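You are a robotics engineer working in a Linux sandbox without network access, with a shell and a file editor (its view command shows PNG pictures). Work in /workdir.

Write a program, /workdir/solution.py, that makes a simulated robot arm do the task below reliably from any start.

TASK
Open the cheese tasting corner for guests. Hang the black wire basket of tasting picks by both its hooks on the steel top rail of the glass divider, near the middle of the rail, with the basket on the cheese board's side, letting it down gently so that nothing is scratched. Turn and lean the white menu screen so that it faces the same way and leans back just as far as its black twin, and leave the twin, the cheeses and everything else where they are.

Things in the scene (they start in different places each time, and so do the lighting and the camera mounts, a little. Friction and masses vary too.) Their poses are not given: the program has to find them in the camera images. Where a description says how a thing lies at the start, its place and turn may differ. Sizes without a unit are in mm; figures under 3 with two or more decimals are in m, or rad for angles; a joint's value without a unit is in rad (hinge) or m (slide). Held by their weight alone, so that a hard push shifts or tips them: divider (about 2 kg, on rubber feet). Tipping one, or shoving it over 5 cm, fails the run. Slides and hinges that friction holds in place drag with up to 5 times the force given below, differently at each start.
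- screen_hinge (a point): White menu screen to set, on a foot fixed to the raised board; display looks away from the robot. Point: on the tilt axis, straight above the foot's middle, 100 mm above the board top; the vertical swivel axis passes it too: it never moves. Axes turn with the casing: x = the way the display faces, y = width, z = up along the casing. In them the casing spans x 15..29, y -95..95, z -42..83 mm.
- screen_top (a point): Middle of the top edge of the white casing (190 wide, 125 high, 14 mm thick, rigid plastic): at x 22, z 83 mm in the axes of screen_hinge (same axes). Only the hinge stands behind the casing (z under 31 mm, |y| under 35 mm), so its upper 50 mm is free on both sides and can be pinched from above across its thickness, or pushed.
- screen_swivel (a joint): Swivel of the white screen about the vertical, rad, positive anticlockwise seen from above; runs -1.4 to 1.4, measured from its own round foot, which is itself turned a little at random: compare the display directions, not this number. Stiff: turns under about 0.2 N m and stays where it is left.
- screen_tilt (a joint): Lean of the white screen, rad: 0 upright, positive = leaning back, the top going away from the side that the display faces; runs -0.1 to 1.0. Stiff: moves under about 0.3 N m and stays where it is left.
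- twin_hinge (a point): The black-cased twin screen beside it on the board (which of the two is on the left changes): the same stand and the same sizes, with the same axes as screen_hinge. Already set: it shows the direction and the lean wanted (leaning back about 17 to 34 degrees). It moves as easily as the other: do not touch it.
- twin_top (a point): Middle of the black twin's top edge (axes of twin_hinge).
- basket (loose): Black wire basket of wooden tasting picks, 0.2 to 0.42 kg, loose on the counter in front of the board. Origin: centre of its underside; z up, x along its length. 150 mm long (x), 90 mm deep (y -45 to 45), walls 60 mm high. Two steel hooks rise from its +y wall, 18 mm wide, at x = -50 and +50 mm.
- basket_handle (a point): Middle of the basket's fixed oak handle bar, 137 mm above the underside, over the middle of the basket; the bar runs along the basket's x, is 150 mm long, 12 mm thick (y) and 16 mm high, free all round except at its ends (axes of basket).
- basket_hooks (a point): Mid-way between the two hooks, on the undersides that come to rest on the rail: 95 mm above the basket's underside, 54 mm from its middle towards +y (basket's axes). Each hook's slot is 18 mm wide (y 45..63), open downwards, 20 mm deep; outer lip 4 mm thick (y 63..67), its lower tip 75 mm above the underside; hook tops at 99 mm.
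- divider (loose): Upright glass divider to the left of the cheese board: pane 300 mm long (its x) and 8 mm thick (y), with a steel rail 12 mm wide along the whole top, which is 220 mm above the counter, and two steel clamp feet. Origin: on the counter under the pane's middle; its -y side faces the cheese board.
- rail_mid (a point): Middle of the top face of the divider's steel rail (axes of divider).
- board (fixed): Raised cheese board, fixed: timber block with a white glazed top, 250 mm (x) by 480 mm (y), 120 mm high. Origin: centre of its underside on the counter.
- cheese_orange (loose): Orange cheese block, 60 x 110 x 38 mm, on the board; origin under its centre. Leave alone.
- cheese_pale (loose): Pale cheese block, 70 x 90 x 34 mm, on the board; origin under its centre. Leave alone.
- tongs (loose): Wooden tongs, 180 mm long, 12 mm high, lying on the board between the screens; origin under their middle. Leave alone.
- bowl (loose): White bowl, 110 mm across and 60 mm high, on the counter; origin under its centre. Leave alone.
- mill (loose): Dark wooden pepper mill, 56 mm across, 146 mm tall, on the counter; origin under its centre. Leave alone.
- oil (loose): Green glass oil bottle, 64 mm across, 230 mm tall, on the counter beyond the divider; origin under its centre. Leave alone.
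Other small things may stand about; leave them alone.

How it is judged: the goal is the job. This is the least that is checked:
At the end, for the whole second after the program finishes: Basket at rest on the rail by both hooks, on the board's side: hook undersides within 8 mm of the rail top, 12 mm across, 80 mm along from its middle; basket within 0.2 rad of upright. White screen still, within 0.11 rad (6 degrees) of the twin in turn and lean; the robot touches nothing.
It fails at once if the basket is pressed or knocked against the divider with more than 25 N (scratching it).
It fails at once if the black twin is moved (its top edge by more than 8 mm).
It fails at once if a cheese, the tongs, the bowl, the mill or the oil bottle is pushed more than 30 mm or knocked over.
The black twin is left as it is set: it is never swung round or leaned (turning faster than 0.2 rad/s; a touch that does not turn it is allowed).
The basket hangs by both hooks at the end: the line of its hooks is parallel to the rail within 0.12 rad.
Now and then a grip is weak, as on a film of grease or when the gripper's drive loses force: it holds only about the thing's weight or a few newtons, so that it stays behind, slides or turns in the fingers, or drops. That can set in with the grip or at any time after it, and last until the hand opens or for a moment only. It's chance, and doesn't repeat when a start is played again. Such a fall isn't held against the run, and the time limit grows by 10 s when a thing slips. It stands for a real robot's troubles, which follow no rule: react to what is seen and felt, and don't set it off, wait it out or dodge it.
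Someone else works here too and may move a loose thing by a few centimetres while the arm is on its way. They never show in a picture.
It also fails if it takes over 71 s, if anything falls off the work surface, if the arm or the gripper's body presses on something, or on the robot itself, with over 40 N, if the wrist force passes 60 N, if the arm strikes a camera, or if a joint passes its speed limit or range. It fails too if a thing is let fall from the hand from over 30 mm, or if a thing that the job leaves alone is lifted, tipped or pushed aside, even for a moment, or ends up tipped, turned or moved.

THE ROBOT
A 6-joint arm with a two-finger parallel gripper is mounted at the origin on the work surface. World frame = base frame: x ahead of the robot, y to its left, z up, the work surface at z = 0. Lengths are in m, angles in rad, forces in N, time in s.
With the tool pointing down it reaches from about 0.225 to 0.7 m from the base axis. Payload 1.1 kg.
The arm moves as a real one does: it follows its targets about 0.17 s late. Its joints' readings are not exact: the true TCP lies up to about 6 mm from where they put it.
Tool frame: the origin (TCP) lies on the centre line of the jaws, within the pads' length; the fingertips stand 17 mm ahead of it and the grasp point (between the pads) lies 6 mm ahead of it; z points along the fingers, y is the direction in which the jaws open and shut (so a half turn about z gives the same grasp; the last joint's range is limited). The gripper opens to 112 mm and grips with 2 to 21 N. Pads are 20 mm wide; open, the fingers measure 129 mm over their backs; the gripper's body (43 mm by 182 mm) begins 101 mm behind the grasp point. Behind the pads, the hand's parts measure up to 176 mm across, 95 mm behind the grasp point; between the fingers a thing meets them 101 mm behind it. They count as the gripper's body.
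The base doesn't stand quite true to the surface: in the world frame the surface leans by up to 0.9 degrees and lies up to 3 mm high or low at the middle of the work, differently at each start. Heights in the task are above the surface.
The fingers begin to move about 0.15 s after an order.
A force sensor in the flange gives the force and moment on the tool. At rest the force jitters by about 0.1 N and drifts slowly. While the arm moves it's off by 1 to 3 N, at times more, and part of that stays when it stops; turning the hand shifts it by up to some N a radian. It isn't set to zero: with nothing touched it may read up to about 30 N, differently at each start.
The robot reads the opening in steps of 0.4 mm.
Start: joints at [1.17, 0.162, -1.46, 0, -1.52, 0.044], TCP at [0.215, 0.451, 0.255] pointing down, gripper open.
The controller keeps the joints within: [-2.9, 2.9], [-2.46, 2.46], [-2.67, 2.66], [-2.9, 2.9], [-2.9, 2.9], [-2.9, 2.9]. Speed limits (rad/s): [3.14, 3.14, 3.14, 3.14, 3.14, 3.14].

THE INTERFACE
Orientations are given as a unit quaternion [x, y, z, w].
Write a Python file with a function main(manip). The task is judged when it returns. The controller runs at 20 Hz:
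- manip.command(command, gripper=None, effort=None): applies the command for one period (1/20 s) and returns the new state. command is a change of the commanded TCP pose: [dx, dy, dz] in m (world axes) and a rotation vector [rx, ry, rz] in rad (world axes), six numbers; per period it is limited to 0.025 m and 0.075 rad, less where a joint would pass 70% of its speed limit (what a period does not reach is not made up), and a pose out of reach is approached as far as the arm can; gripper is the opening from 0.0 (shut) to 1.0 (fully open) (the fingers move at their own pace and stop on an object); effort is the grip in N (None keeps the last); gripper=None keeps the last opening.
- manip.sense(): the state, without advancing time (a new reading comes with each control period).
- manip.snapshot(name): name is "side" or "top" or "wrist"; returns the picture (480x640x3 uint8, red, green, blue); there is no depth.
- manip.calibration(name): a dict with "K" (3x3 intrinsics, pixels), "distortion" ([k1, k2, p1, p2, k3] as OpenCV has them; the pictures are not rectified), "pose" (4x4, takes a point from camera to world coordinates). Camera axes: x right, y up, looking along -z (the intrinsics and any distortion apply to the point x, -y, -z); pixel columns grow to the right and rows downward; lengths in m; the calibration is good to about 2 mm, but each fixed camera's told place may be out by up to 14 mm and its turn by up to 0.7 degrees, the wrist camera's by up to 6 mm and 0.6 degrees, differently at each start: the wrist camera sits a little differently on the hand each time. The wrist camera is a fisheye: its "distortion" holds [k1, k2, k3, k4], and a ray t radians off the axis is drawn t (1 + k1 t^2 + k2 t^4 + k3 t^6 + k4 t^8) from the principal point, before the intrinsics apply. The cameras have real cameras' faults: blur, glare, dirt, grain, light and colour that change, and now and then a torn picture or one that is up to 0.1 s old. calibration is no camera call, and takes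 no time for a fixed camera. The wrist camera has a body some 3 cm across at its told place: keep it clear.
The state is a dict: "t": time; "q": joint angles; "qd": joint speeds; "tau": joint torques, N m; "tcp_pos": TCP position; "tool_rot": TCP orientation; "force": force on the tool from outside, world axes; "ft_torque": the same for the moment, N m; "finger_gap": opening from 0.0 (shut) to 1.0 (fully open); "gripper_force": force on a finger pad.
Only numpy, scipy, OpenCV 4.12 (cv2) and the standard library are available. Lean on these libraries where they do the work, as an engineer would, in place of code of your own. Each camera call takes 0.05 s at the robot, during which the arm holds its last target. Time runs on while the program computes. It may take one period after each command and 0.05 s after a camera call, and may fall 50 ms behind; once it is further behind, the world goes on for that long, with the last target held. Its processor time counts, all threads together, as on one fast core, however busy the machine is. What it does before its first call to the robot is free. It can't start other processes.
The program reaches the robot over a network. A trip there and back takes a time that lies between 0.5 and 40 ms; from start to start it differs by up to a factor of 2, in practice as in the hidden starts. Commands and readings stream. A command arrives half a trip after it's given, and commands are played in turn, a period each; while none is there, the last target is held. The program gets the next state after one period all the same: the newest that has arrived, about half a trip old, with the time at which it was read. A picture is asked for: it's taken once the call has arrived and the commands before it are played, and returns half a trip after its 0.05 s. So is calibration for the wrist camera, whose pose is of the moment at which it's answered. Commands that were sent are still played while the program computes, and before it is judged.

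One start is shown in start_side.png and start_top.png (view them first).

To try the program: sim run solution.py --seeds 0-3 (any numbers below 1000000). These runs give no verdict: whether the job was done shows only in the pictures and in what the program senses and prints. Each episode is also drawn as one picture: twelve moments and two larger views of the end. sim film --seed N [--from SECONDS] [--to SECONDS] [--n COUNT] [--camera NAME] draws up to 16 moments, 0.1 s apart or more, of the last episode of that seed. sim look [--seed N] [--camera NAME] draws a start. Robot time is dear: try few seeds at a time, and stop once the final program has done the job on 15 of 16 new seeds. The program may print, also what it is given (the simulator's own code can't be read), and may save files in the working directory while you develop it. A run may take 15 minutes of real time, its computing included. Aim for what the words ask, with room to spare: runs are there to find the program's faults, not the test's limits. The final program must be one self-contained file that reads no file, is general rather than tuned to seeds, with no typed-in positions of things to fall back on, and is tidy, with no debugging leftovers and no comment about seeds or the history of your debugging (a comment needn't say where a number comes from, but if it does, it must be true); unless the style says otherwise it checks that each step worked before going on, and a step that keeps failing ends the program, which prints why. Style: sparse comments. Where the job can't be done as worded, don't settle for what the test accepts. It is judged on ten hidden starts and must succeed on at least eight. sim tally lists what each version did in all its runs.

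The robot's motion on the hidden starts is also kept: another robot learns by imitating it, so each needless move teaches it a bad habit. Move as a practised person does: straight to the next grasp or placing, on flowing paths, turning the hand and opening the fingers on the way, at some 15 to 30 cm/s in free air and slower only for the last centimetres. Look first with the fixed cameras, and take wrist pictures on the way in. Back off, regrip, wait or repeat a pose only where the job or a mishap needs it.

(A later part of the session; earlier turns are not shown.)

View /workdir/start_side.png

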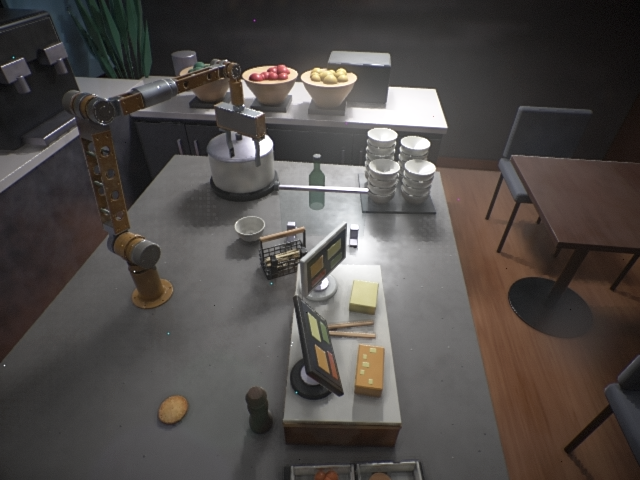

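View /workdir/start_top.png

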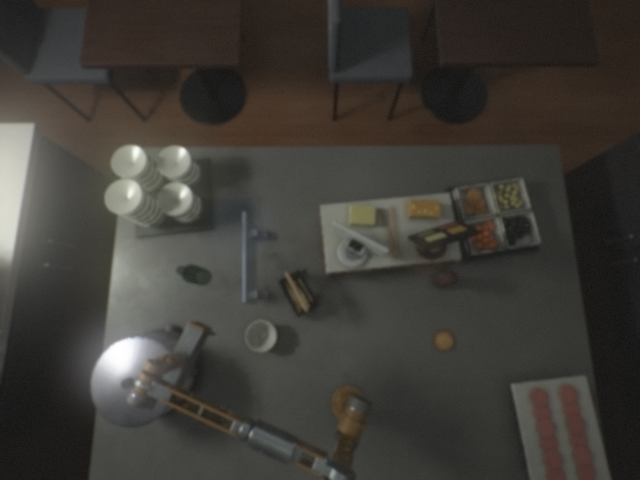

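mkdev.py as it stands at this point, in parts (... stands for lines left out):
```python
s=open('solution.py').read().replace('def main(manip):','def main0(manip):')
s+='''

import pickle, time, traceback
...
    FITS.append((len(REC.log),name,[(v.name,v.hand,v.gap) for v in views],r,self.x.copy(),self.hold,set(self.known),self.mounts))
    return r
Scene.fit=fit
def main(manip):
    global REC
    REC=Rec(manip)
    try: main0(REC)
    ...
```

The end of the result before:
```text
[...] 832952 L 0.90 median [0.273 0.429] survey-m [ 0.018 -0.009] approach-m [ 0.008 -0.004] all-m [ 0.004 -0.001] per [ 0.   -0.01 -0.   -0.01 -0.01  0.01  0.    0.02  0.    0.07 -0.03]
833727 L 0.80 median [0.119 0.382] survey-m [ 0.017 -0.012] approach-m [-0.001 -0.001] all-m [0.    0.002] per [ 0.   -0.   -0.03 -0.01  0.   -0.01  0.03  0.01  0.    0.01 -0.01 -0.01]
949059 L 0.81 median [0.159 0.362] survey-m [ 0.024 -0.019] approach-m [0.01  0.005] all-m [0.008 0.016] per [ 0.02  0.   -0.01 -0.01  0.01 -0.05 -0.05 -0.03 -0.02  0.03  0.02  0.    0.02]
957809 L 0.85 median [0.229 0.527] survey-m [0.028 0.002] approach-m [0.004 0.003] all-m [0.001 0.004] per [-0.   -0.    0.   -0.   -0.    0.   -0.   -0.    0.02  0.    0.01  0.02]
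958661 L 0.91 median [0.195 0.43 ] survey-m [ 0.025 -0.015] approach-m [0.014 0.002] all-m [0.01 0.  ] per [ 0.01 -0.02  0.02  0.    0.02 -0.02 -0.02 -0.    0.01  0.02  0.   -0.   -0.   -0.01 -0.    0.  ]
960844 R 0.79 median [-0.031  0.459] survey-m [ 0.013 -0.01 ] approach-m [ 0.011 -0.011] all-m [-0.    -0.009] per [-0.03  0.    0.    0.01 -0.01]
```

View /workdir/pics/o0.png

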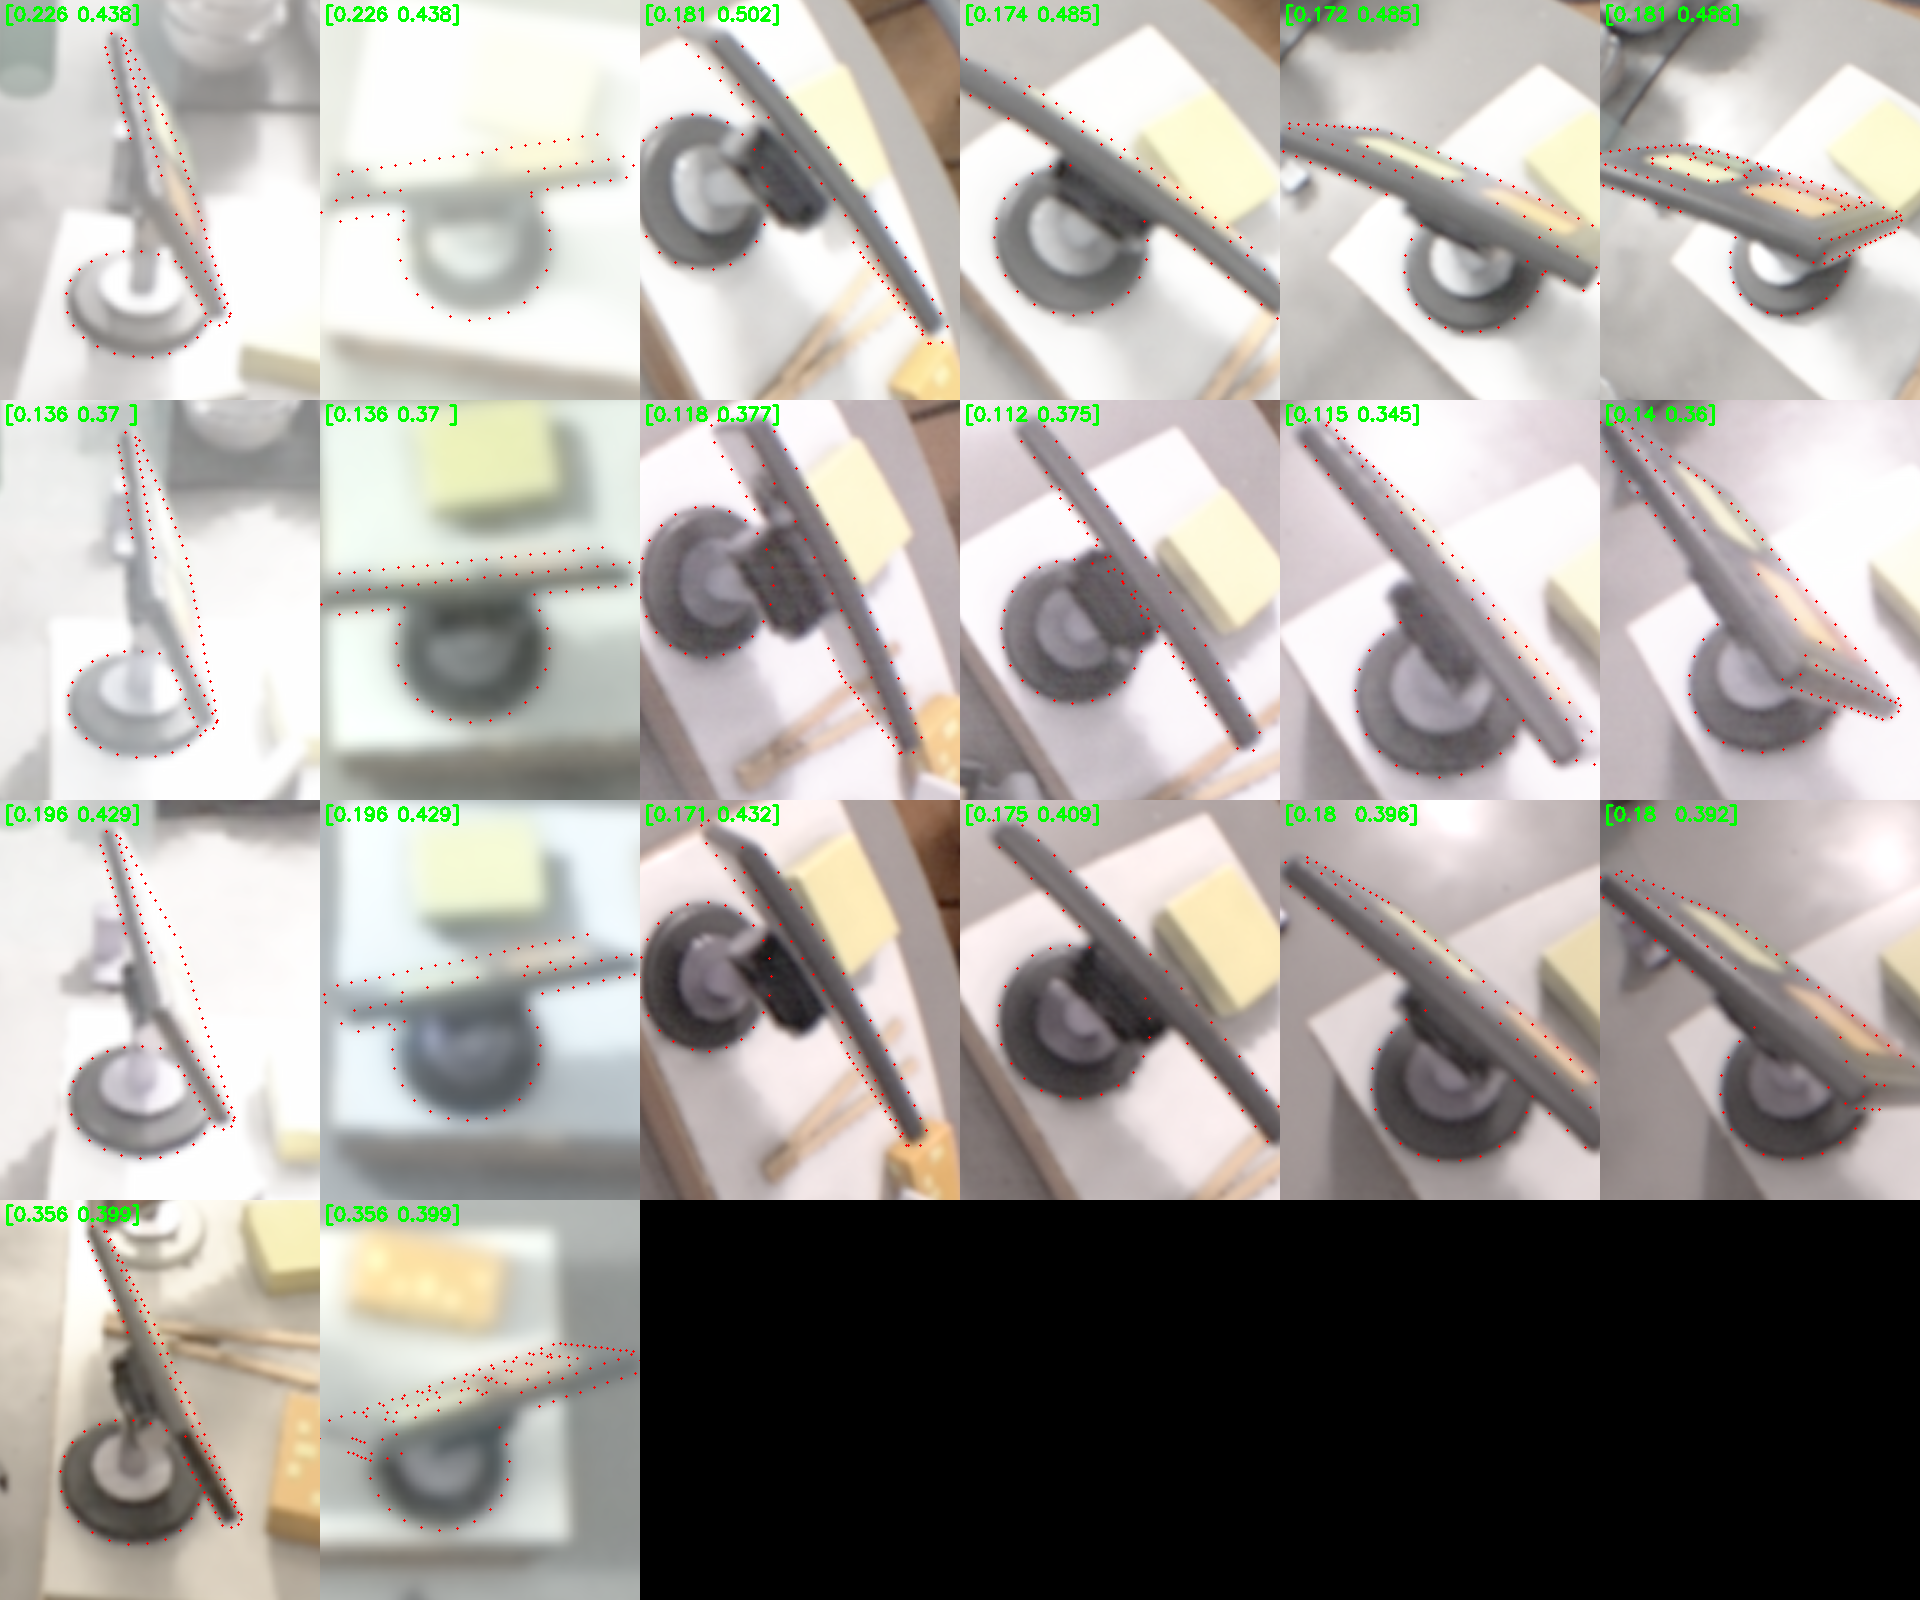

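```bash
cd /workdir; python3 - <<'E'
exec(open('ed.py').read())
i=s.index("# ---------------------------------------------------------------- arm")
s=s[:i]+'''# ---------------------------------------------------------------- arm
LAG, SPEED, ACCELERATION, TURN_RADIUS = 0.185, 0.25, 0.55, 0.22
BUMP_FORCE = 14
SHOULDER, HAND_LENGTH = np.array([-0.018, 0.194]), 0.295


class Failure(Exception):
    pass


class Bump(Exception):
    pass


def hand_of(state):
    return frame(state["tcp_pos"], Rot.from_quat(state["tool_rot"]).as_rotvec())


def difference(T, base):
    return np.r_[T[:3, 3] - base[:3, 3], rotvec_of(T @ np.linalg.inv(base))]


def coordinates(T):
    """Position, tilt from straight down and yaw; the yaw is unwrapped into the last joint's range."""
    tilt = unit(np.cross(-Z, T[:3, 2])) * np.arccos(np.clip(-T[2, 2], -1, 1))
    bearing = np.arctan2(T[1, 3], T[0, 3])
    return np.r_[T[:3, 3], tilt[:2], bearing + wrap(heading(frame(rotvec=-tilt) @ T) - bearing)]


def pose_at(c):
    return frame(c[:3], (c[3], c[4], 0)) @ frame(rotvec=c[5] * Z) @ FLIP


def shifted(T, offset):
    return frame(offset) @ T


def backed(T, distance):
    return T @ frame(-distance * Z)


def last_joint(T):
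    return np.arctan2(T[1, 3], T[0, 3]) - coordinates(T)[5]


def stretch(T):
    """Distance from the shoulder to the wrist; the arm is straight at 0.82 m."""
    wrist = backed(T, HAND_LENGTH)[:3, 3]
    return np.linalg.norm([np.hypot(*wrist[:2]), wrist[2]] - SHOULDER)


def beyond(value, dead_band, most):
    return np.sign(value) * np.clip(np.abs(value) - dead_band, 0, most)


class Arm:
    def __init__(self, manip):
        self.manip = manip
        self.state = manip.sense()
        self.target = self.hand
        self.history, self.wrenches = [], []
        self.bias = np.zeros(6)
        self.opening = self.effort = None
        self.picture_next = False

    @property
    def hand(self):
        return hand_of(self.state)

    @property
    def gap(self):
        return self.state["finger_gap"] * FULL_GAP

    def wrench(self, n=2):
        return np.mean(self.wrenches[-n:], axis=0)

    def force(self, n=2):
        return self.wrench(n)[:3]

    def grip(self, gap):
        self.opening, self.effort = gap / FULL_GAP, GRIP_FORCE

    def step(self, target=None, free=False):
        """One period towards target. In free air, also take out the arm's offset from its command."""
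        change = np.zeros(6) if target is None else difference(target, self.target)
        change /= max(1, np.linalg.norm(change[:3]) / 0.023, np.linalg.norm(change[3:]) / 0.07)
        self.target = frame(self.target[:3, 3] + change[:3], change[3:]) @ shifted(self.target, -self.target[:3, 3])
        if free:
            change, self.bias = change - 0.2 * self.bias, 0.8 * self.bias
        self.state = self.manip.command(change, self.opening, self.effort)
        self.wrenches.append(np.r_[self.state["force"], self.state["ft_torque"]])
        self.history.append((self.state["t"], self.target))
        if free:
            self.learn_bias()

    def learn_bias(self):
        times, targets = zip(*self.history[-8:])
        offsets = np.array([difference(T, self.target) for T in targets])
        expected = [np.interp(times[-1] - LAG, times, column) for column in offsets.T]
        error = np.clip(difference(self.hand, self.target) - expected, -0.01, 0.01)
        travel = np.linalg.norm(offsets[0] * [1, 1, 1, 0.2, 0.2, 0.2])
        self.bias += 0.12 * error / (1 + (travel / 0.025) ** 2)

    def wait(self, seconds):
        for _ in range(round(seconds * 20)):
            self.step()

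    def guard(self, first):
        """On an unexpected contact, go back to where the hand was a moment ago."""
        earlier = max(first + 3, len(self.history) - 10)
        if earlier < len(self.history) and np.linalg.norm(self.force() - self.wrenches[earlier][:3]) > BUMP_FORCE:
            back = self.history[earlier][1]
            for _ in range(10):
                self.step(back)
            raise Bump

    def move(self, keys, each=None):
        """Glide along a spline whose corners keys() gives anew each period.

        each(distance left) runs every period; if it returns True the move stops and returns False.
        """
        start = coordinates(self.target)

        def wanted():
            return np.array([start] + [coordinates(T) for T in keys()])

        corners = wanted()
        degree = min(2, len(corners) - 1)
        knots = np.r_[[0] * degree, np.linspace(0, 1, len(corners) - degree + 1), [1] * degree]
        basis, us = BSpline(knots, np.eye(len(corners)), degree), np.linspace(0, 1, 200)
        u, speed, clock, first = 0.0, 0.02, self.state["t"], len(self.history)
        while True:
            drift = wanted() - corners
            corners += np.clip(0.5 * drift, *np.outer((-1, 1), [0.006] * 3 + [0.025] * 3))
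            steps = np.diff(basis(us) @ corners, axis=0)
            sizes = np.maximum(np.linalg.norm(steps[:, :3], axis=1), TURN_RADIUS * np.linalg.norm(steps[:, 3:], axis=1))
            lengths = np.r_[0, np.cumsum(sizes + 1e-9)]
            done = np.interp(u, us, lengths)
            speed = min(SPEED, speed + ACCELERATION / 20,
                        np.sqrt(0.05 ** 2 + ACCELERATION * max(lengths[-1] - done - 0.015, 0)))
            # A picture holds the target still, so the steps just before and after it are longer.
            period = np.clip(self.state["t"] - clock, 0.05, 0.08) + 0.03 * self.picture_next
            clock = self.state["t"]
            done += speed * period
            u = np.interp(done, lengths, us)
            self.step(pose_at(basis(u) @ corners), free=True)
            self.guard(first)
            if each is not None and each(max(lengths[-1] - done, 0)):
                return False
            if u >= 1 and np.abs(drift[-1] * [1, 1, 1, 0.2, 0.2, 0.2]).max() < 0.002:
                return True


# ---------------------------------------------------------------- the job
PINCH_HEIGHT, PINCH_ASIDE = 0.065, 0.040
SET_WITHIN, ACCEPT_WITHIN = 0.04, 0.06
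HOOKS_OVER, SENSOR_TO_HOOKS = 0.031, 0.3
ARM_FLEX = [0.002] * 3 + [0.005] * 3
TRIES = 4


class Job:
    def __init__(self, manip):
        self.manip, self.arm = manip, Arm(manip)
        self.calibration = {name: manip.calibration(name) for name in ("side", "top", "wrist")}
        mounts = {name: np.array(c["pose"]) @ FLIP for name, c in self.calibration.items()}
        mounts["wrist"] = np.linalg.inv(hand_of(manip.sense())) @ mounts["wrist"]
        self.scene = Scene(mounts)
        self.last_view = None
        self.misses = collections.Counter()
        self.screen_done = False
        self.lead = np.zeros(2)
        self.handle_grip = None

    def say(self, text):
        print(f"{self.arm.state['t']:5.1f} s  {text}")

    # ---- looking and gripping

    def fixed_view(self, name):
        return View(name, self.manip.snapshot(name), self.calibration[name])

    def wrist_view(self):
        before = self.manip.sense()
        image = self.manip.snapshot("wrist")
        after = self.arm.state = self.manip.sense()
        self.arm.picture_next = False
        step = np.linalg.inv(hand_of(before)) @ hand_of(after)
        travel = np.r_[step[:3, 3], rotvec_of(step)]
        period = max(after["t"] - before["t"], 0.05)
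        hand = hand_of(before) @ frame(*np.split(travel * (1 - 0.058 / period), 2))
        self.scene.hand_moved(hand, travel * 0.035 / period)
        self.last_view = View("wrist", image, self.calibration["wrist"], hand, self.arm.gap)
        return self.last_view

    def survey(self):
        for _ in range(TRIES):
            scene = self.scene = Scene(self.scene.mounts)
            views = [self.fixed_view("side"), self.fixed_view("top")]
            scores = {"board": find_board(scene, views), "screens": find_screens(scene, views),
                      "basket": find_basket(scene, views, on_board(scene, grid((-0.4, -0.17), (-0.26, 0.26), 0.009))),
                      "divider": find_divider(scene, views)}
            missing = [name for name, score in scores.items() if score < 0.52]
            if not missing:
                for name in PARTS:
                    scene.loosen(name, [0.001, 0.001, 0.02, 0.025])
                return
        raise Failure("cannot find the " + " and the ".join(missing))

    def glances(self, distances, names):
        """A task for Arm.move: wrist pictures at these distances from the goal, one thing fitted per period."""
        distances, pending, arm = list(distances), [], self.arm

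        def fit_next():
            name = pending.pop(0)
            if name in ("basket", "divider", "held"):
                found = self.scene.follow(name, self.last_view) >= FOUND
                self.misses[name] = 0 if found else self.misses[name] + 1
            else:
                self.scene.fit(name, [self.last_view])

        def each(left):
            if arm.picture_next:
                self.wrist_view()
                pending[:] = names
            if pending:
                fit_next()
            while pending and left == 0:
                fit_next()
            if distances and 0 < left <= distances[0] and not pending:
                distances[:] = [d for d in distances if d < left]
                arm.picture_next = True

        return each

    def arm_error(self):
        return frame(*np.split(self.scene["arm"], 2))

    def aim(self, T):
        """The reading at which the hand truly is at T."""
        return T @ np.linalg.inv(self.arm_error())

    def close(self):
        """Shut the fingers, giving way sideways so that they centre on the thing. Returns the gap."""
        arm = self.arm
        arm.grip(0)
        for _ in range(4):
            arm.step(free=True)
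        rest, gaps = arm.force(), []
        while len(gaps) < 30 and (len(gaps) < 4 or abs(gaps[-1] - gaps[-3]) > 0.0005):
            jaw = arm.target[:3, 1]
            arm.step(shifted(arm.target, jaw * 1e-4 * beyond((arm.force(1) - rest) @ jaw, 2, 8)))
            gaps.append(arm.gap)
        return arm.gap

    def release(self):
        arm = self.arm
        free = min(arm.gap + 0.008, 0.045)
        arm.grip(0.05)
        for _ in range(20):
            arm.step()
            if arm.gap > free:
                return
        raise Failure("the fingers do not open")

    # ---- screen

    def screen_error(self):
        return wrap(self.scene["twin"][2:] - self.scene["white"][2:])

    def screen_within(self, tolerance):
        return np.abs(self.screen_error()).max() < tolerance

    def screen_at(self, angles):
        x = self.scene.x.copy()
        x[INDEX["white"][2:]] = angles
        return self.scene.pose("white", x=x)

    def plan_pinch(self):
        """Pinch to the side on which one push both turns and leans the casing; slant the hand as reach needs."""
        turn, lean = self.screen_error()
        aside = PINCH_ASIDE * np.clip(turn / 0.2, -1, 1) * (1 if lean > -0.1 else -1)
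        ends = self.scene.pose("white"), self.screen_at(self.scene["twin"][2:])
        grips = [backed(frame((CASING_MID, aside, PINCH_HEIGHT), slant * X) @ frame(rotvec=np.pi / 2 * Z) @ FLIP,
                        GRASP_AHEAD) for slant in sorted(np.arange(-0.5, 0.61, 0.05), key=abs)]
        return min(grips, key=lambda G: max(0.775, *(stretch(backed(T @ G, d)) for T in ends for d in (0, 0.07))))

    def pinch_screen(self):
        arm, scene = self.arm, self.scene
        grip, here = self.plan_pinch(), arm.target
        from_afar = np.linalg.norm((scene.pose("white") - here)[:2, 3]) > 0.25

        def keys():
            goal = self.aim(scene.pose("white") @ grip)
            if not from_afar:
                return [backed(here, max(0.36 - here[2, 3], 0.005)), backed(goal, 0.06), goal]
            rise = shifted(here, 0.06 * unit((goal - here)[:3, 3]) + Z * (goal[2, 3] + 0.09 - here[2, 3]))
            return [rise, backed(goal, 0.11), goal]

        arm.grip(0.05)
        arm.move(keys, self.glances((0.43, 0.3, 0.19, 0.1) if from_afar else (0.06,), ("board", "white", "twin")))
        self.lead = np.zeros(2)
        return 0.010 < self.close() < 0.024

    def feel_casing(self, reading):
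        """The pinched casing's middle plane passes between the pads."""
        scene = self.scene
        (casing, casing_twists), (hand, hand_twists) = scene.chain("white"), scene.chain("hand", reading)
        point, normal = apply(hand, GRASP_AHEAD * Z), casing[:3, 0]
        row = np.r_[normal, np.cross(point, normal)] @ (hand_twists - casing_twists)
        slack = abs(self.arm.gap - CASING_THICKNESS) / 2
        scene.constrain(row, (point - casing[:3, 3]) @ normal - CASING_MID, 0.0008 + slack)

    def measure_screen(self, doubt, pinched=False):
        """Measure the white screen's angles, which are known to about doubt."""
        scene = self.scene
        for _ in range(TRIES):
            views = [self.wrist_view(), self.fixed_view("side")]
            scene.loosen("arm", ARM_FLEX)
            scene.fit("board", views[:1])
            scene.loosen("white", [0, 0, min(doubt, 0.08), min(doubt, 0.08)])
            if doubt > 0.2:
                angles = np.array(list(itertools.product(np.arange(-1.5, 1.5, 0.1), np.arange(-0.1, 1, 0.1))))
                scene.x[INDEX["white"]] = scene.search("white", views, scene["white"][None, :2], angles)[0][1]
            if pinched:
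                self.feel_casing(views[0].hand)
            if scene.fit("white", views, FOUND) >= FOUND:
                scene.fit("twin", views[:1])
                return
            doubt *= 3
        raise Failure("cannot make out the white screen")

    def steer_screen(self):
        """Swing the pinched casing to the twin's angles, yielding in its plane. False if the pinch gives way."""
        arm, scene = self.arm, self.scene
        start, change, lead_before = scene["white"][2:], self.screen_error(), self.lead
        sense = np.where(np.abs(change) > 0.02, np.sign(change), np.sign(lead_before))
        grip = np.linalg.inv(self.screen_at(start)) @ arm.target @ self.arm_error()
        n = int(20 * (0.35 + 1.7 * np.linalg.norm(change)))
        rest, gap, give = arm.force(), arm.gap, np.zeros(3)
        for i in range(1, n + 6):
            u = 0.5 - 0.5 * np.cos(np.pi * min(i / n, 1))
            # The stiff hinges make the casing trail the hand; in turn, the more it pries the pads apart.
            gap += 0.2 * (arm.gap - gap)
            self.lead = sense * [np.clip(52 * (gap - CASING_THICKNESS), 0.01, 0.16), 0.028]
            casing = self.screen_at(start + u * (change + self.lead - lead_before))
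            push = (arm.force() - rest) @ casing[:3, :3]
            give = np.clip(give + 5e-5 * beyond(push, 6, 15) * [0, 1, 1], -0.01, 0.01)
            arm.step(self.aim(casing @ frame(give) @ grip))
            holding = 0.008 < arm.gap < 0.024 and np.linalg.norm(push) < 42
            if not holding:
                arm.step(arm.hand)
                break
        scene.x[INDEX["white"][2:]] = start + u * change
        return holding

    def turn_screen(self):
        arm = self.arm
        holding, turns = self.pinch_screen(), 0
        while holding:
            self.measure_screen(0.02 + 15 * abs(arm.gap - CASING_THICKNESS), pinched=True)
            if turns == 2 or self.screen_within(SET_WITHIN):
                break
            holding, turns = self.steer_screen(), turns + 1
        self.release()
        if not holding:
            self.say("the pinch on the screen gave way")
            clear = backed(arm.target, 0.05)
            arm.move(lambda: [clear])
            self.measure_screen(1.0)

    def check_screen(self):
        self.measure_screen(0.04)
        self.screen_done = self.screen_within(ACCEPT_WITHIN)
        self.say("screen against its twin: turn {:+.3f}, lean {:+.3f} rad".format(*-self.screen_error()))
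        return self.screen_done

    # ---- basket

    def hanging_pose(self, along=0.0, away=0.0, above=0.0):
        return self.scene.pose("divider") @ frame(np.array([along, -away, RAIL_TOP + above]) - HOOK_SEAT)

    def plan_grasp(self):
        """Grasp the handle's middle; slant the hand only to clear the screens and the rail, or to reach it."""
        scene = self.scene
        basket, hanging = scene.pose("basket"), self.hanging_pose(above=HOOKS_OVER)
        obstacles = np.vstack([apply(scene.pose(n), EDGES[n][::3, :3]) for n in ("white", "twin", "divider")])

        def grip(flip, slant=(0, 0)):
            return backed(frame((HANDLE_HEIGHT - 0.004) * Z, (*slant, 0)) @ frame(rotvec=flip * Z) @ FLIP, GRASP_AHEAD)

        def turning(flip):
            joints = np.array([last_joint(T) for T in (self.arm.target, basket @ grip(flip), hanging @ grip(flip))])
            return np.abs(np.diff(joints)).sum() + 100 * np.maximum(np.abs(joints[1:]) - [2.65, 2.8], 0).sum()

        def awkwardness(slant):
            G = grip(flip, slant)
            points = apply(np.linalg.inv(basket @ G), obstacles)
            body = np.linalg.norm(np.maximum(np.abs(points + 0.15 * Z) - [0.022, 0.091, 0.065], 0), axis=1)
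            camera = np.linalg.norm(points - scene.mounts["wrist"][:3, 3], axis=1) - 0.025
            return (40 * max(0.03 - min(body.min(), camera.min()), 0) + 5 * max(stretch(hanging @ G) - 0.79, 0)
                    + abs(slant[0]) + 0.3 * abs(slant[1]))

        flip = min((0, np.pi), key=turning)
        slants = itertools.product((-0.14, -0.07, 0, 0.07, 0.14), (-0.16, -0.08, 0, 0.08, 0.16))
        return grip(flip, min(slants, key=awkwardness))

    def reach_basket(self):
        """Go to the handle, checking the screen on the way if that is still due. False if either check fails."""
        arm, scene = self.arm, self.scene
        self.handle_grip, here = self.plan_grasp(), arm.target
        away = backed(here, 0.01 if self.screen_done else 0.085)
        look = self.glances((0.25, 0.15, 0.09, 0.05), ("basket", "board"))
        self.misses["basket"] = 0

        def keys():
            goal = self.aim(scene.pose("basket") @ self.handle_grip)
            over = shifted(goal, Z * max(away[2, 3] - goal[2, 3] - 0.02, 0.09))
            return [away, over, shifted(goal, 0.08 * Z), goal]

        def each(left):
            if self.screen_done:
                look(left)
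                return self.misses["basket"] > 1 and left < 0.1
            return np.linalg.norm((arm.hand - here)[:3, 3]) > 0.075 and not self.check_screen()

        arm.grip(0.06)
        return arm.move(keys, each)

    def grasp_basket(self):
        scene = self.scene
        if not 0.008 < self.close() < 0.018:
            return False
        scene.hold = np.linalg.inv(self.handle_grip) @ frame(HANDLE_HEIGHT * Z)
        same, turned = (scene.trial("basket", [self.last_view], scene["basket"] + angle * Z, [0.002, 0.002, 0.02])[0]
                        for angle in (0, np.pi))
        if turned > same + 0.04:
            self.say("the hooks are on the basket's other side")
            scene.hold = scene.hold @ frame(rotvec=np.pi * Z)
        scene.reset("held", 0)
        scene.known = scene.known - {"basket"} | {"held"}
        return True

    def holding(self):
        return "held" in self.scene.known and 0.006 < self.arm.gap < 0.024

    def in_hand(self):
        return np.linalg.inv(self.scene.pose("hand", np.eye(4))) @ self.scene.pose("held", np.eye(4))

    def hand_for(self, along, away, above):
        return self.aim(self.hanging_pose(along, away, above) @ np.linalg.inv(self.in_hand()))

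    def hook_offset(self):
        """The hooks' seat from the middle of the rail's top, in the divider's axes."""
        hooks = apply(self.arm.hand @ self.arm_error() @ self.in_hand(), HOOK_SEAT)
        return apply(np.linalg.inv(self.scene.pose("divider")), hooks) - RAIL_TOP * Z

    def carry(self, along):
        """Lift, keep clear of the screens and the glass while turning, and bring the hooks over the rail."""
        arm, here = self.arm, self.arm.target
        look = self.glances((0.3, 0.17, 0.085, 0.035), ("divider", "held"))
        board, divider = self.scene.pose("board"), self.scene.pose("divider")
        facing_board = (here - board)[:3, 3] @ board[:3, 1] < 0.31

        def kept_back(T, thing, axis, distance):
            direction = thing[:3, axis]
            return shifted(T, -direction * max((T - thing)[:3, 3] @ direction + distance, 0))

        def in_lane(T):
            return kept_back(T, board, 0, 0.3) if facing_board else T

        def keys():
            goal, before = self.hand_for(along, 0, HOOKS_OVER), self.hand_for(along, 0.035, HOOKS_OVER + 0.01)
            rise = before[2, 3] + 0.02 - here[2, 3]
            lift = kept_back(shifted(here, 0.6 * rise * Z), divider, 1, 0.09)
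            up = kept_back(in_lane(shifted(here, rise * Z)), divider, 1, 0.1)
            return [lift, up, in_lane(self.hand_for(along, 0.04, HOOKS_OVER + 0.02)), before, goal]

        return arm.move(keys, lambda left: look(left) or not self.holding())

    def lower(self, along, away):
        """Let the hooks down until something takes the weight. True if that is the rail, inside the hooks."""
        arm = self.arm
        above, rail = HOOKS_OVER, self.scene.pose("divider")[:3, 0]
        rest, felt = arm.wrench(6), 0
        while above > -0.016 and felt < 3 and self.holding():
            if not felt:
                above -= 0.0016 if above > 0.005 else 0.0008
            arm.step(self.hand_for(along, away, above))
            push = arm.wrench() - rest
            # The moment shows a sideways rub far more clearly than the force does.
            rub = (push[3:] @ rail - HOOK_SEAT[1] * push[2]) / SENSOR_TO_HOOKS
            away = np.clip(away - 0.0003 * beyond(rub, 0.6, 1.5), -0.006, 0.006)
            felt = felt + 1 if push[2] > 2.5 else 0
            if felt == 1:
                above = np.clip(self.hook_offset()[2] - 0.003, above, above + 0.003)
        return felt > 0 and self.hook_offset()[2] < 0.01

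    def hang_basket(self):
        def strain(along):
            T = self.hand_for(along, 0, 0.04)
            return max(stretch(T), 0.8) + max(abs(last_joint(T)), 2.8)

        along = min(np.arange(0, -0.046, -0.005), key=strain)
        if not self.carry(along):
            return np.linalg.norm(self.hook_offset()[1:]) < 0.045 and self.leave_basket()
        for away in (0, -0.003, 0.003):
            if self.lower(along, away) or not self.holding():
                return self.leave_basket()
            self.say("the hooks did not seat: lifting them again")
            self.arm.move(lambda: [self.hand_for(along, 0, HOOKS_OVER)], self.glances((0.008,), ("divider", "held")))
        raise Failure("the hooks will not go over the rail")

    def leave_basket(self):
        """Let go, rise clear of the handle and see whether the basket hangs."""
        arm, scene = self.arm, self.scene
        self.release()
        along, rail = self.hook_offset()[0], scene.pose("divider")[:3, 0]
        clear = min((shifted(arm.target, 0.05 * Z - d * rail) for d in np.arange(0, 0.05, 0.005)),
                    key=lambda T: max(stretch(T), 0.8))
        arm.move(lambda: [clear])
        for _ in range(TRIES):
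            arm.wait(0.15)
            view = self.wrist_view()
            scene.fit("divider", [view])
            resting = self.hanging_pose(along, 0.002) @ frame(HOOK_SEAT, 0.07 * X) @ frame(-HOOK_SEAT)
            scene.hold = np.linalg.inv(scene.pose("hand", view.hand)) @ resting @ frame(HANDLE_HEIGHT * Z)
            scene.reset("held", 0, [0.004, 0.003, 0.004, 0.03, 0.03, 0.02])
            share = scene.fit("held", [view])
            hung = np.linalg.inv(scene.pose("divider")) @ scene.pose("held", view.hand)
            offset = (apply(hung, HOOK_SEAT) - RAIL_TOP * Z) * 1e3
            if share > 0.48 and abs(offset[1]) < 10 and abs(offset[2]) < 8:
                self.say("basket hangs: hooks {:+.0f} along, {:+.0f} across, {:+.0f} mm over the rail's middle; "
                         "lean {:.2f}, {:.2f}, turn {:.2f} rad".format(*offset, *rotvec_of(hung)))
                return True
        return False

    def find_basket_again(self):
        arm, scene = self.arm, self.scene
        self.say("the basket is not in the hand: looking for it")
        arm.grip(0.06)
        scene.known -= {"held", "basket"}
        up = shifted(arm.target, Z * max(0.21 - arm.target[2, 3], 0))
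        arm.move(lambda: [up])
        places = arm.hand[:2, 3] + grid((-0.15, 0.15), (-0.2, 0.15), 0.009)
        for _ in range(TRIES):
            arm.wait(0.2)
            views = [self.wrist_view(), self.fixed_view("side")]
            before = scene.x, scene.P
            if find_basket(scene, views, places) > 0.78:
                return
            scene.x, scene.P = before
        raise Failure("the basket is not standing on the counter")

    # ---- the whole

    def attempt(self):
        """Do what is left of the job. False if a step did not work."""
        if not self.screen_done:
            self.turn_screen()
            if not self.screen_within(ACCEPT_WITHIN):
                return False
        elif self.holding():
            return self.hang_basket()
        else:
            self.find_basket_again()
        return self.reach_basket() and self.grasp_basket() and self.hang_basket()

    def run(self):
        self.survey()
        failures = collections.Counter()
        while True:
            try:
                if self.attempt():
                    return
            except Bump:
                self.say("the hand met something and backed off")
                if not self.screen_done:
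                    self.measure_screen(1.0)
            step = "hanging the basket" if self.screen_done else "setting the screen"
            failures[step] += 1
            if failures[step] == TRIES:
                raise Failure(f"{step} failed {TRIES} times")


def main(manip):
    try:
        Job(manip).run()
        print("Done.")
    except Failure as failure:
        print("Stopped:", failure)
'''
rep("import itertools\n","import collections\nimport itertools\n")
rep("CASING_MID, CASING_TOP = 0.022, 0.083","CASING_MID, CASING_THICKNESS = 0.022, 0.014")
rep("GRASP_AHEAD, FULL_GAP = 0.006, 0.112","GRASP_AHEAD, FULL_GAP, GRIP_FORCE = 0.006, 0.112, 21")
rep("        self.opening = self.effort = None","        self.opening = None")
rep("self.opening, self.effort = gap / FULL_GAP, GRIP_FORCE","self.opening = gap / FULL_GAP")
rep("self.opening, self.effort)","self.opening, GRIP_FORCE)")
save()
s=open('mkdev.py').read()
s=s.replace("def main(manip):\n    global","""_ms=Job.measure_screen
def ms(self,doubt,pinched=False):
    _ms(self,doubt,pinched); self.say('  measure %s twin %s err %s gap %.1f share %.2f'%(self.scene['white'].round(3),self.scene['twin'].round(3),self.screen_error().round(3),self.arm.gap*1e3,FITS[-2][3]))
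Job.measure_screen=ms
_lo=Job.lower
def lo(self,*a):
    r=_lo(self,*a); self.say('  lower %s %s'%(self.hook_offset().round(4),(self.arm.wrench()-self.arm.wrenches[-30]).round(1))); return r
Job.lower=lo
def main(manip):
    global""")
open('mkdev.py','w').write(s)
E
python3 mkdev.py; sim run dev.py --seeds 5,30-34
```

```text
seed 5: ran (23.79 s, 0.95 s of it while the program computed)
  peaks (forces smoothed over 0.04 s; joint_speed as a share of its limit): {'wrist_N': 6.93, 'joint_speed': 0.44}
  printed:
      6.3 s    measure [ 0.614 -0.279 -0.702  0.105] twin [0.627 0.005 0.184 0.432] err [0.887 0.327] gap 14.2 share 0.62
      8.7 s    measure [ 0.613 -0.28   0.189  0.369] twin [0.626 0.005 0.184 0.432] err [-0.006  0.063] gap 16.5 share 0.48
      9.6 s    measure [ 0.613 -0.28   0.188  0.414] twin [0.626 0.005 0.183 0.431] err [-0.005  0.017] gap 16.5 share 0.50
     11.0 s    measure [ 0.613 -0.28   0.193  0.425] twin [0.626 0.005 0.183 0.43 ] err [-0.009  0.004] gap 60.2 share 0.58
     11.0 s  screen against its twin: turn +0.009, lean -0.004 rad
     21.2 s    lower [0.0013 0.002  0.0004] [-1.  -2.6  7.4 -0.2  0.2  0. ]
     22.5 s  basket hangs: hooks +2 along, -3 across, +1 mm over the rail's middle; lean 0.07, -0.00, turn 0.00 rad
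    Done.
    d/r_1799220386389.pkl
seed 30: ran (20.82 s, 0.98 s of it while the program computed)
  peaks (forces smoothed over 0.04 s; joint_speed as a share of its limit): {'wrist_N': 11.22, 'joint_speed': 0.42}
  printed:
      5.9 s    measure [ 0.612 -0.191 -0.911  0.053] twin [0.6   0.085 0.297 0.483] err [1.209 0.43 ] gap 14.2 share 0.62
      8.8 s    measure [ 0.613 -0.191  0.278  0.476] twin [0.601 0.085 0.297 0.484] err [0.019 0.007] gap 14.9 share 0.58
     10.0 s    measure [ 0.613 -0.191  0.279  0.475] twin [0.601 0.085 0.297 0.482] err [0.018 0.007] gap 60.2 share 0.60
     10.0 s  screen against its twin: turn -0.018, lean -0.007 rad
     18.3 s    lower [ 0.001   0.0007 -0.0009] [-0.9 -2.3  4.2 -0.1  0.3  0. ]
     19.5 s  basket hangs: hooks -1 along, -3 across, -0 mm over the rail's middle; lean 0.07, 0.00, turn 0.01 rad
    Done.
    d/r_1799220383813.pkl
seed 31: ran (19.6 s, 1.09 s of it while the program computed)
  peaks (forces smoothed over 0.04 s; joint_speed as a share of its limit): {'wrist_N': 13.31, 'joint_speed': 0.34}; upsets: ['basket was moved 18 mm at 10.5 s']
  printed:
      5.6 s    measure [ 0.648  0.011 -1.018  0.064] twin [ 0.641 -0.273  0.029  0.398] err [1.047 0.334] gap 14.2 share 0.53
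      8.3 s    measure [0.647 0.011 0.01  0.396] twin [ 0.64  -0.273  0.029  0.398] err [0.019 0.002] gap 16.9 share 0.55
      9.5 s    measure [0.647 0.011 0.001 0.405] twin [ 0.64  -0.273  0.028  0.398] err [ 0.027 -0.006] gap 60.2 share 0.57
      9.5 s  screen against its twin: turn -0.027, lean +0.006 rad
     17.0 s    lower [0.0012 0.002  0.0012] [-3.1 -1.1  4.4 -0.   0.3 -0. ]
     18.3 s  basket hangs: hooks +1 along, -4 across, +1 mm over the rail's middle; lean 0.08, -0.00, turn 0.00 rad
    Done.
    d/r_1799220383242.pkl
seed 32: ran (21.56 s, 1.02 s of it while the program computed)
  peaks (forces smoothed over 0.04 s; joint_speed as a share of its limit): {'wrist_N': 11.74, 'joint_speed': 0.48}
  printed:
      6.2 s    measure [ 0.613 -0.248 -0.591  0.039] twin [0.627 0.028 0.122 0.438] err [0.713 0.399] gap 14.2 share 0.59
      8.4 s    measure [ 0.613 -0.248  0.082  0.384] twin [0.626 0.027 0.122 0.437] err [0.041 0.053] gap 16.5 share 0.59
      9.2 s    measure [ 0.613 -0.248  0.137  0.424] twin [0.626 0.027 0.123 0.436] err [-0.014  0.012] gap 16.9 share 0.58
     10.8 s    measure [ 0.613 -0.249  0.135  0.432] twin [0.626 0.026 0.122 0.435] err [-0.013  0.003] gap 60.2 share 0.68
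     10.8 s  screen against its twin: turn +0.013, lean -0.003 rad
     19.0 s    lower [0.0015 0.0018 0.0007] [ 0.3 -0.6  3.5  0.   0.   0. ]
     20.2 s  basket hangs: hooks +3 along, -3 across, +0 mm over the rail's middle; lean 0.07, -0.01, turn -0.01 rad
    Done.
    d/r_1799220385297.pkl
seed 33: ran (20.44 s, 1.01 s of it while the program computed)
  peaks (forces smoothed over 0.04 s; joint_speed as a share of its limit): {'wrist_N': 9.79, 'joint_speed': 0.32}; upsets: ['basket was moved 18 mm at 11.2 s']
  printed:
      5.2 s    measure [ 0.617  0.064 -0.929  0.015] twin [ 0.606 -0.218  0.111  0.515] err [1.039 0.5  ] gap 14.2 share 0.67
      8.0 s    measure [0.615 0.063 0.057 0.517] twin [ 0.605 -0.219  0.111  0.515] err [ 0.054 -0.002] gap 15.7 share 0.61
      8.8 s    measure [0.615 0.063 0.108 0.525] twin [ 0.605 -0.219  0.111  0.515] err [ 0.003 -0.01 ] gap 15.7 share 0.60
      9.9 s    measure [0.615 0.063 0.108 0.519] twin [ 0.605 -0.219  0.111  0.515] err [ 0.002 -0.004] gap 60.2 share 0.61
      9.9 s  screen against its twin: turn -0.002, lean +0.004 rad
     17.9 s    lower [0.0012 0.0008 0.0004] [-1.1 -0.2  5.5 -0.1  0.2 -0. ]
     19.1 s  basket hangs: hooks +2 along, -3 across, -1 mm over the rail's middle; lean 0.07, 0.00, turn 0.00 rad
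    Done.
    d/r_1799220425586.pkl
seed 34: ran (28.28 s, 0.89 s of it while the program computed)
  peaks (forces smoothed over 0.04 s; joint_speed as a share of its limit): {'wrist_N': 8.3, 'joint_speed': 0.47}
  printed:
      6.3 s    measure [ 0.633 -0.286 -0.851  0.104] twin [ 0.626 -0.005  0.418  0.561] err [1.269 0.457] gap 14.2 share 0.61
      9.3 s    measure [ 0.633 -0.286  0.464  0.506] twin [ 0.626 -0.005  0.418  0.56 ] err [-0.046  0.054] gap 15.7 share 0.63
     10.2 s    measure [ 0.633 -0.286  0.361  0.524] twin [ 0.626 -0.005  0.418  0.559] err [0.056 0.035] gap 16.9 share 0.64
     11.5 s    measure [ 0.633 -0.286  0.347  0.513] twin [ 0.626 -0.005  0.417  0.559] err [0.071 0.046] gap 60.2 share 0.65
     11.5 s  screen against its twin: turn -0.071, lean -0.046 rad
     13.7 s    measure [ 0.633 -0.286  0.344  0.513] twin [ 0.626 -0.005  0.417  0.559] err [0.073 0.046] gap 14.2 share 0.66
     14.5 s    measure [ 0.633 -0.286  0.398  0.526] twin [ 0.626 -0.005  0.418  0.559] err [0.019 0.033] gap 15.3 share 0.61
     15.8 s    measure [ 0.633 -0.286  0.41   0.524] twin [ 0.626 -0.005  0.417  0.559] err [0.008 0.035] gap 60.2 share 0.67
     15.8 s  screen against its twin: turn -0.008, lean -0.035 rad
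     25.7 s    lower [0.001  0.0018 0.0002] [-2.8 -1.6  5.5 -0.   0.5  0. ]
     26.9 s  basket hangs: hooks +1 along, -3 across, +0 mm over the rail's middle; lean 0.08, 0.00, turn 0.00 rad
    Done.
    d/r_1799220441651.pkl
seed 5 drawn, picture: /workdir/pics/film_30_5.png
seed 30 drawn, picture: /workdir/pics/film_30_30.png
seed 31 drawn, picture: /workdir/pics/film_30_31.png
seed 32 drawn, picture: /workdir/pics/film_30_32.png
seed 33 drawn, picture: /workdir/pics/film_30_33.png
seed 34 drawn, picture: /workdir/pics/film_30_34.png
6 run
```

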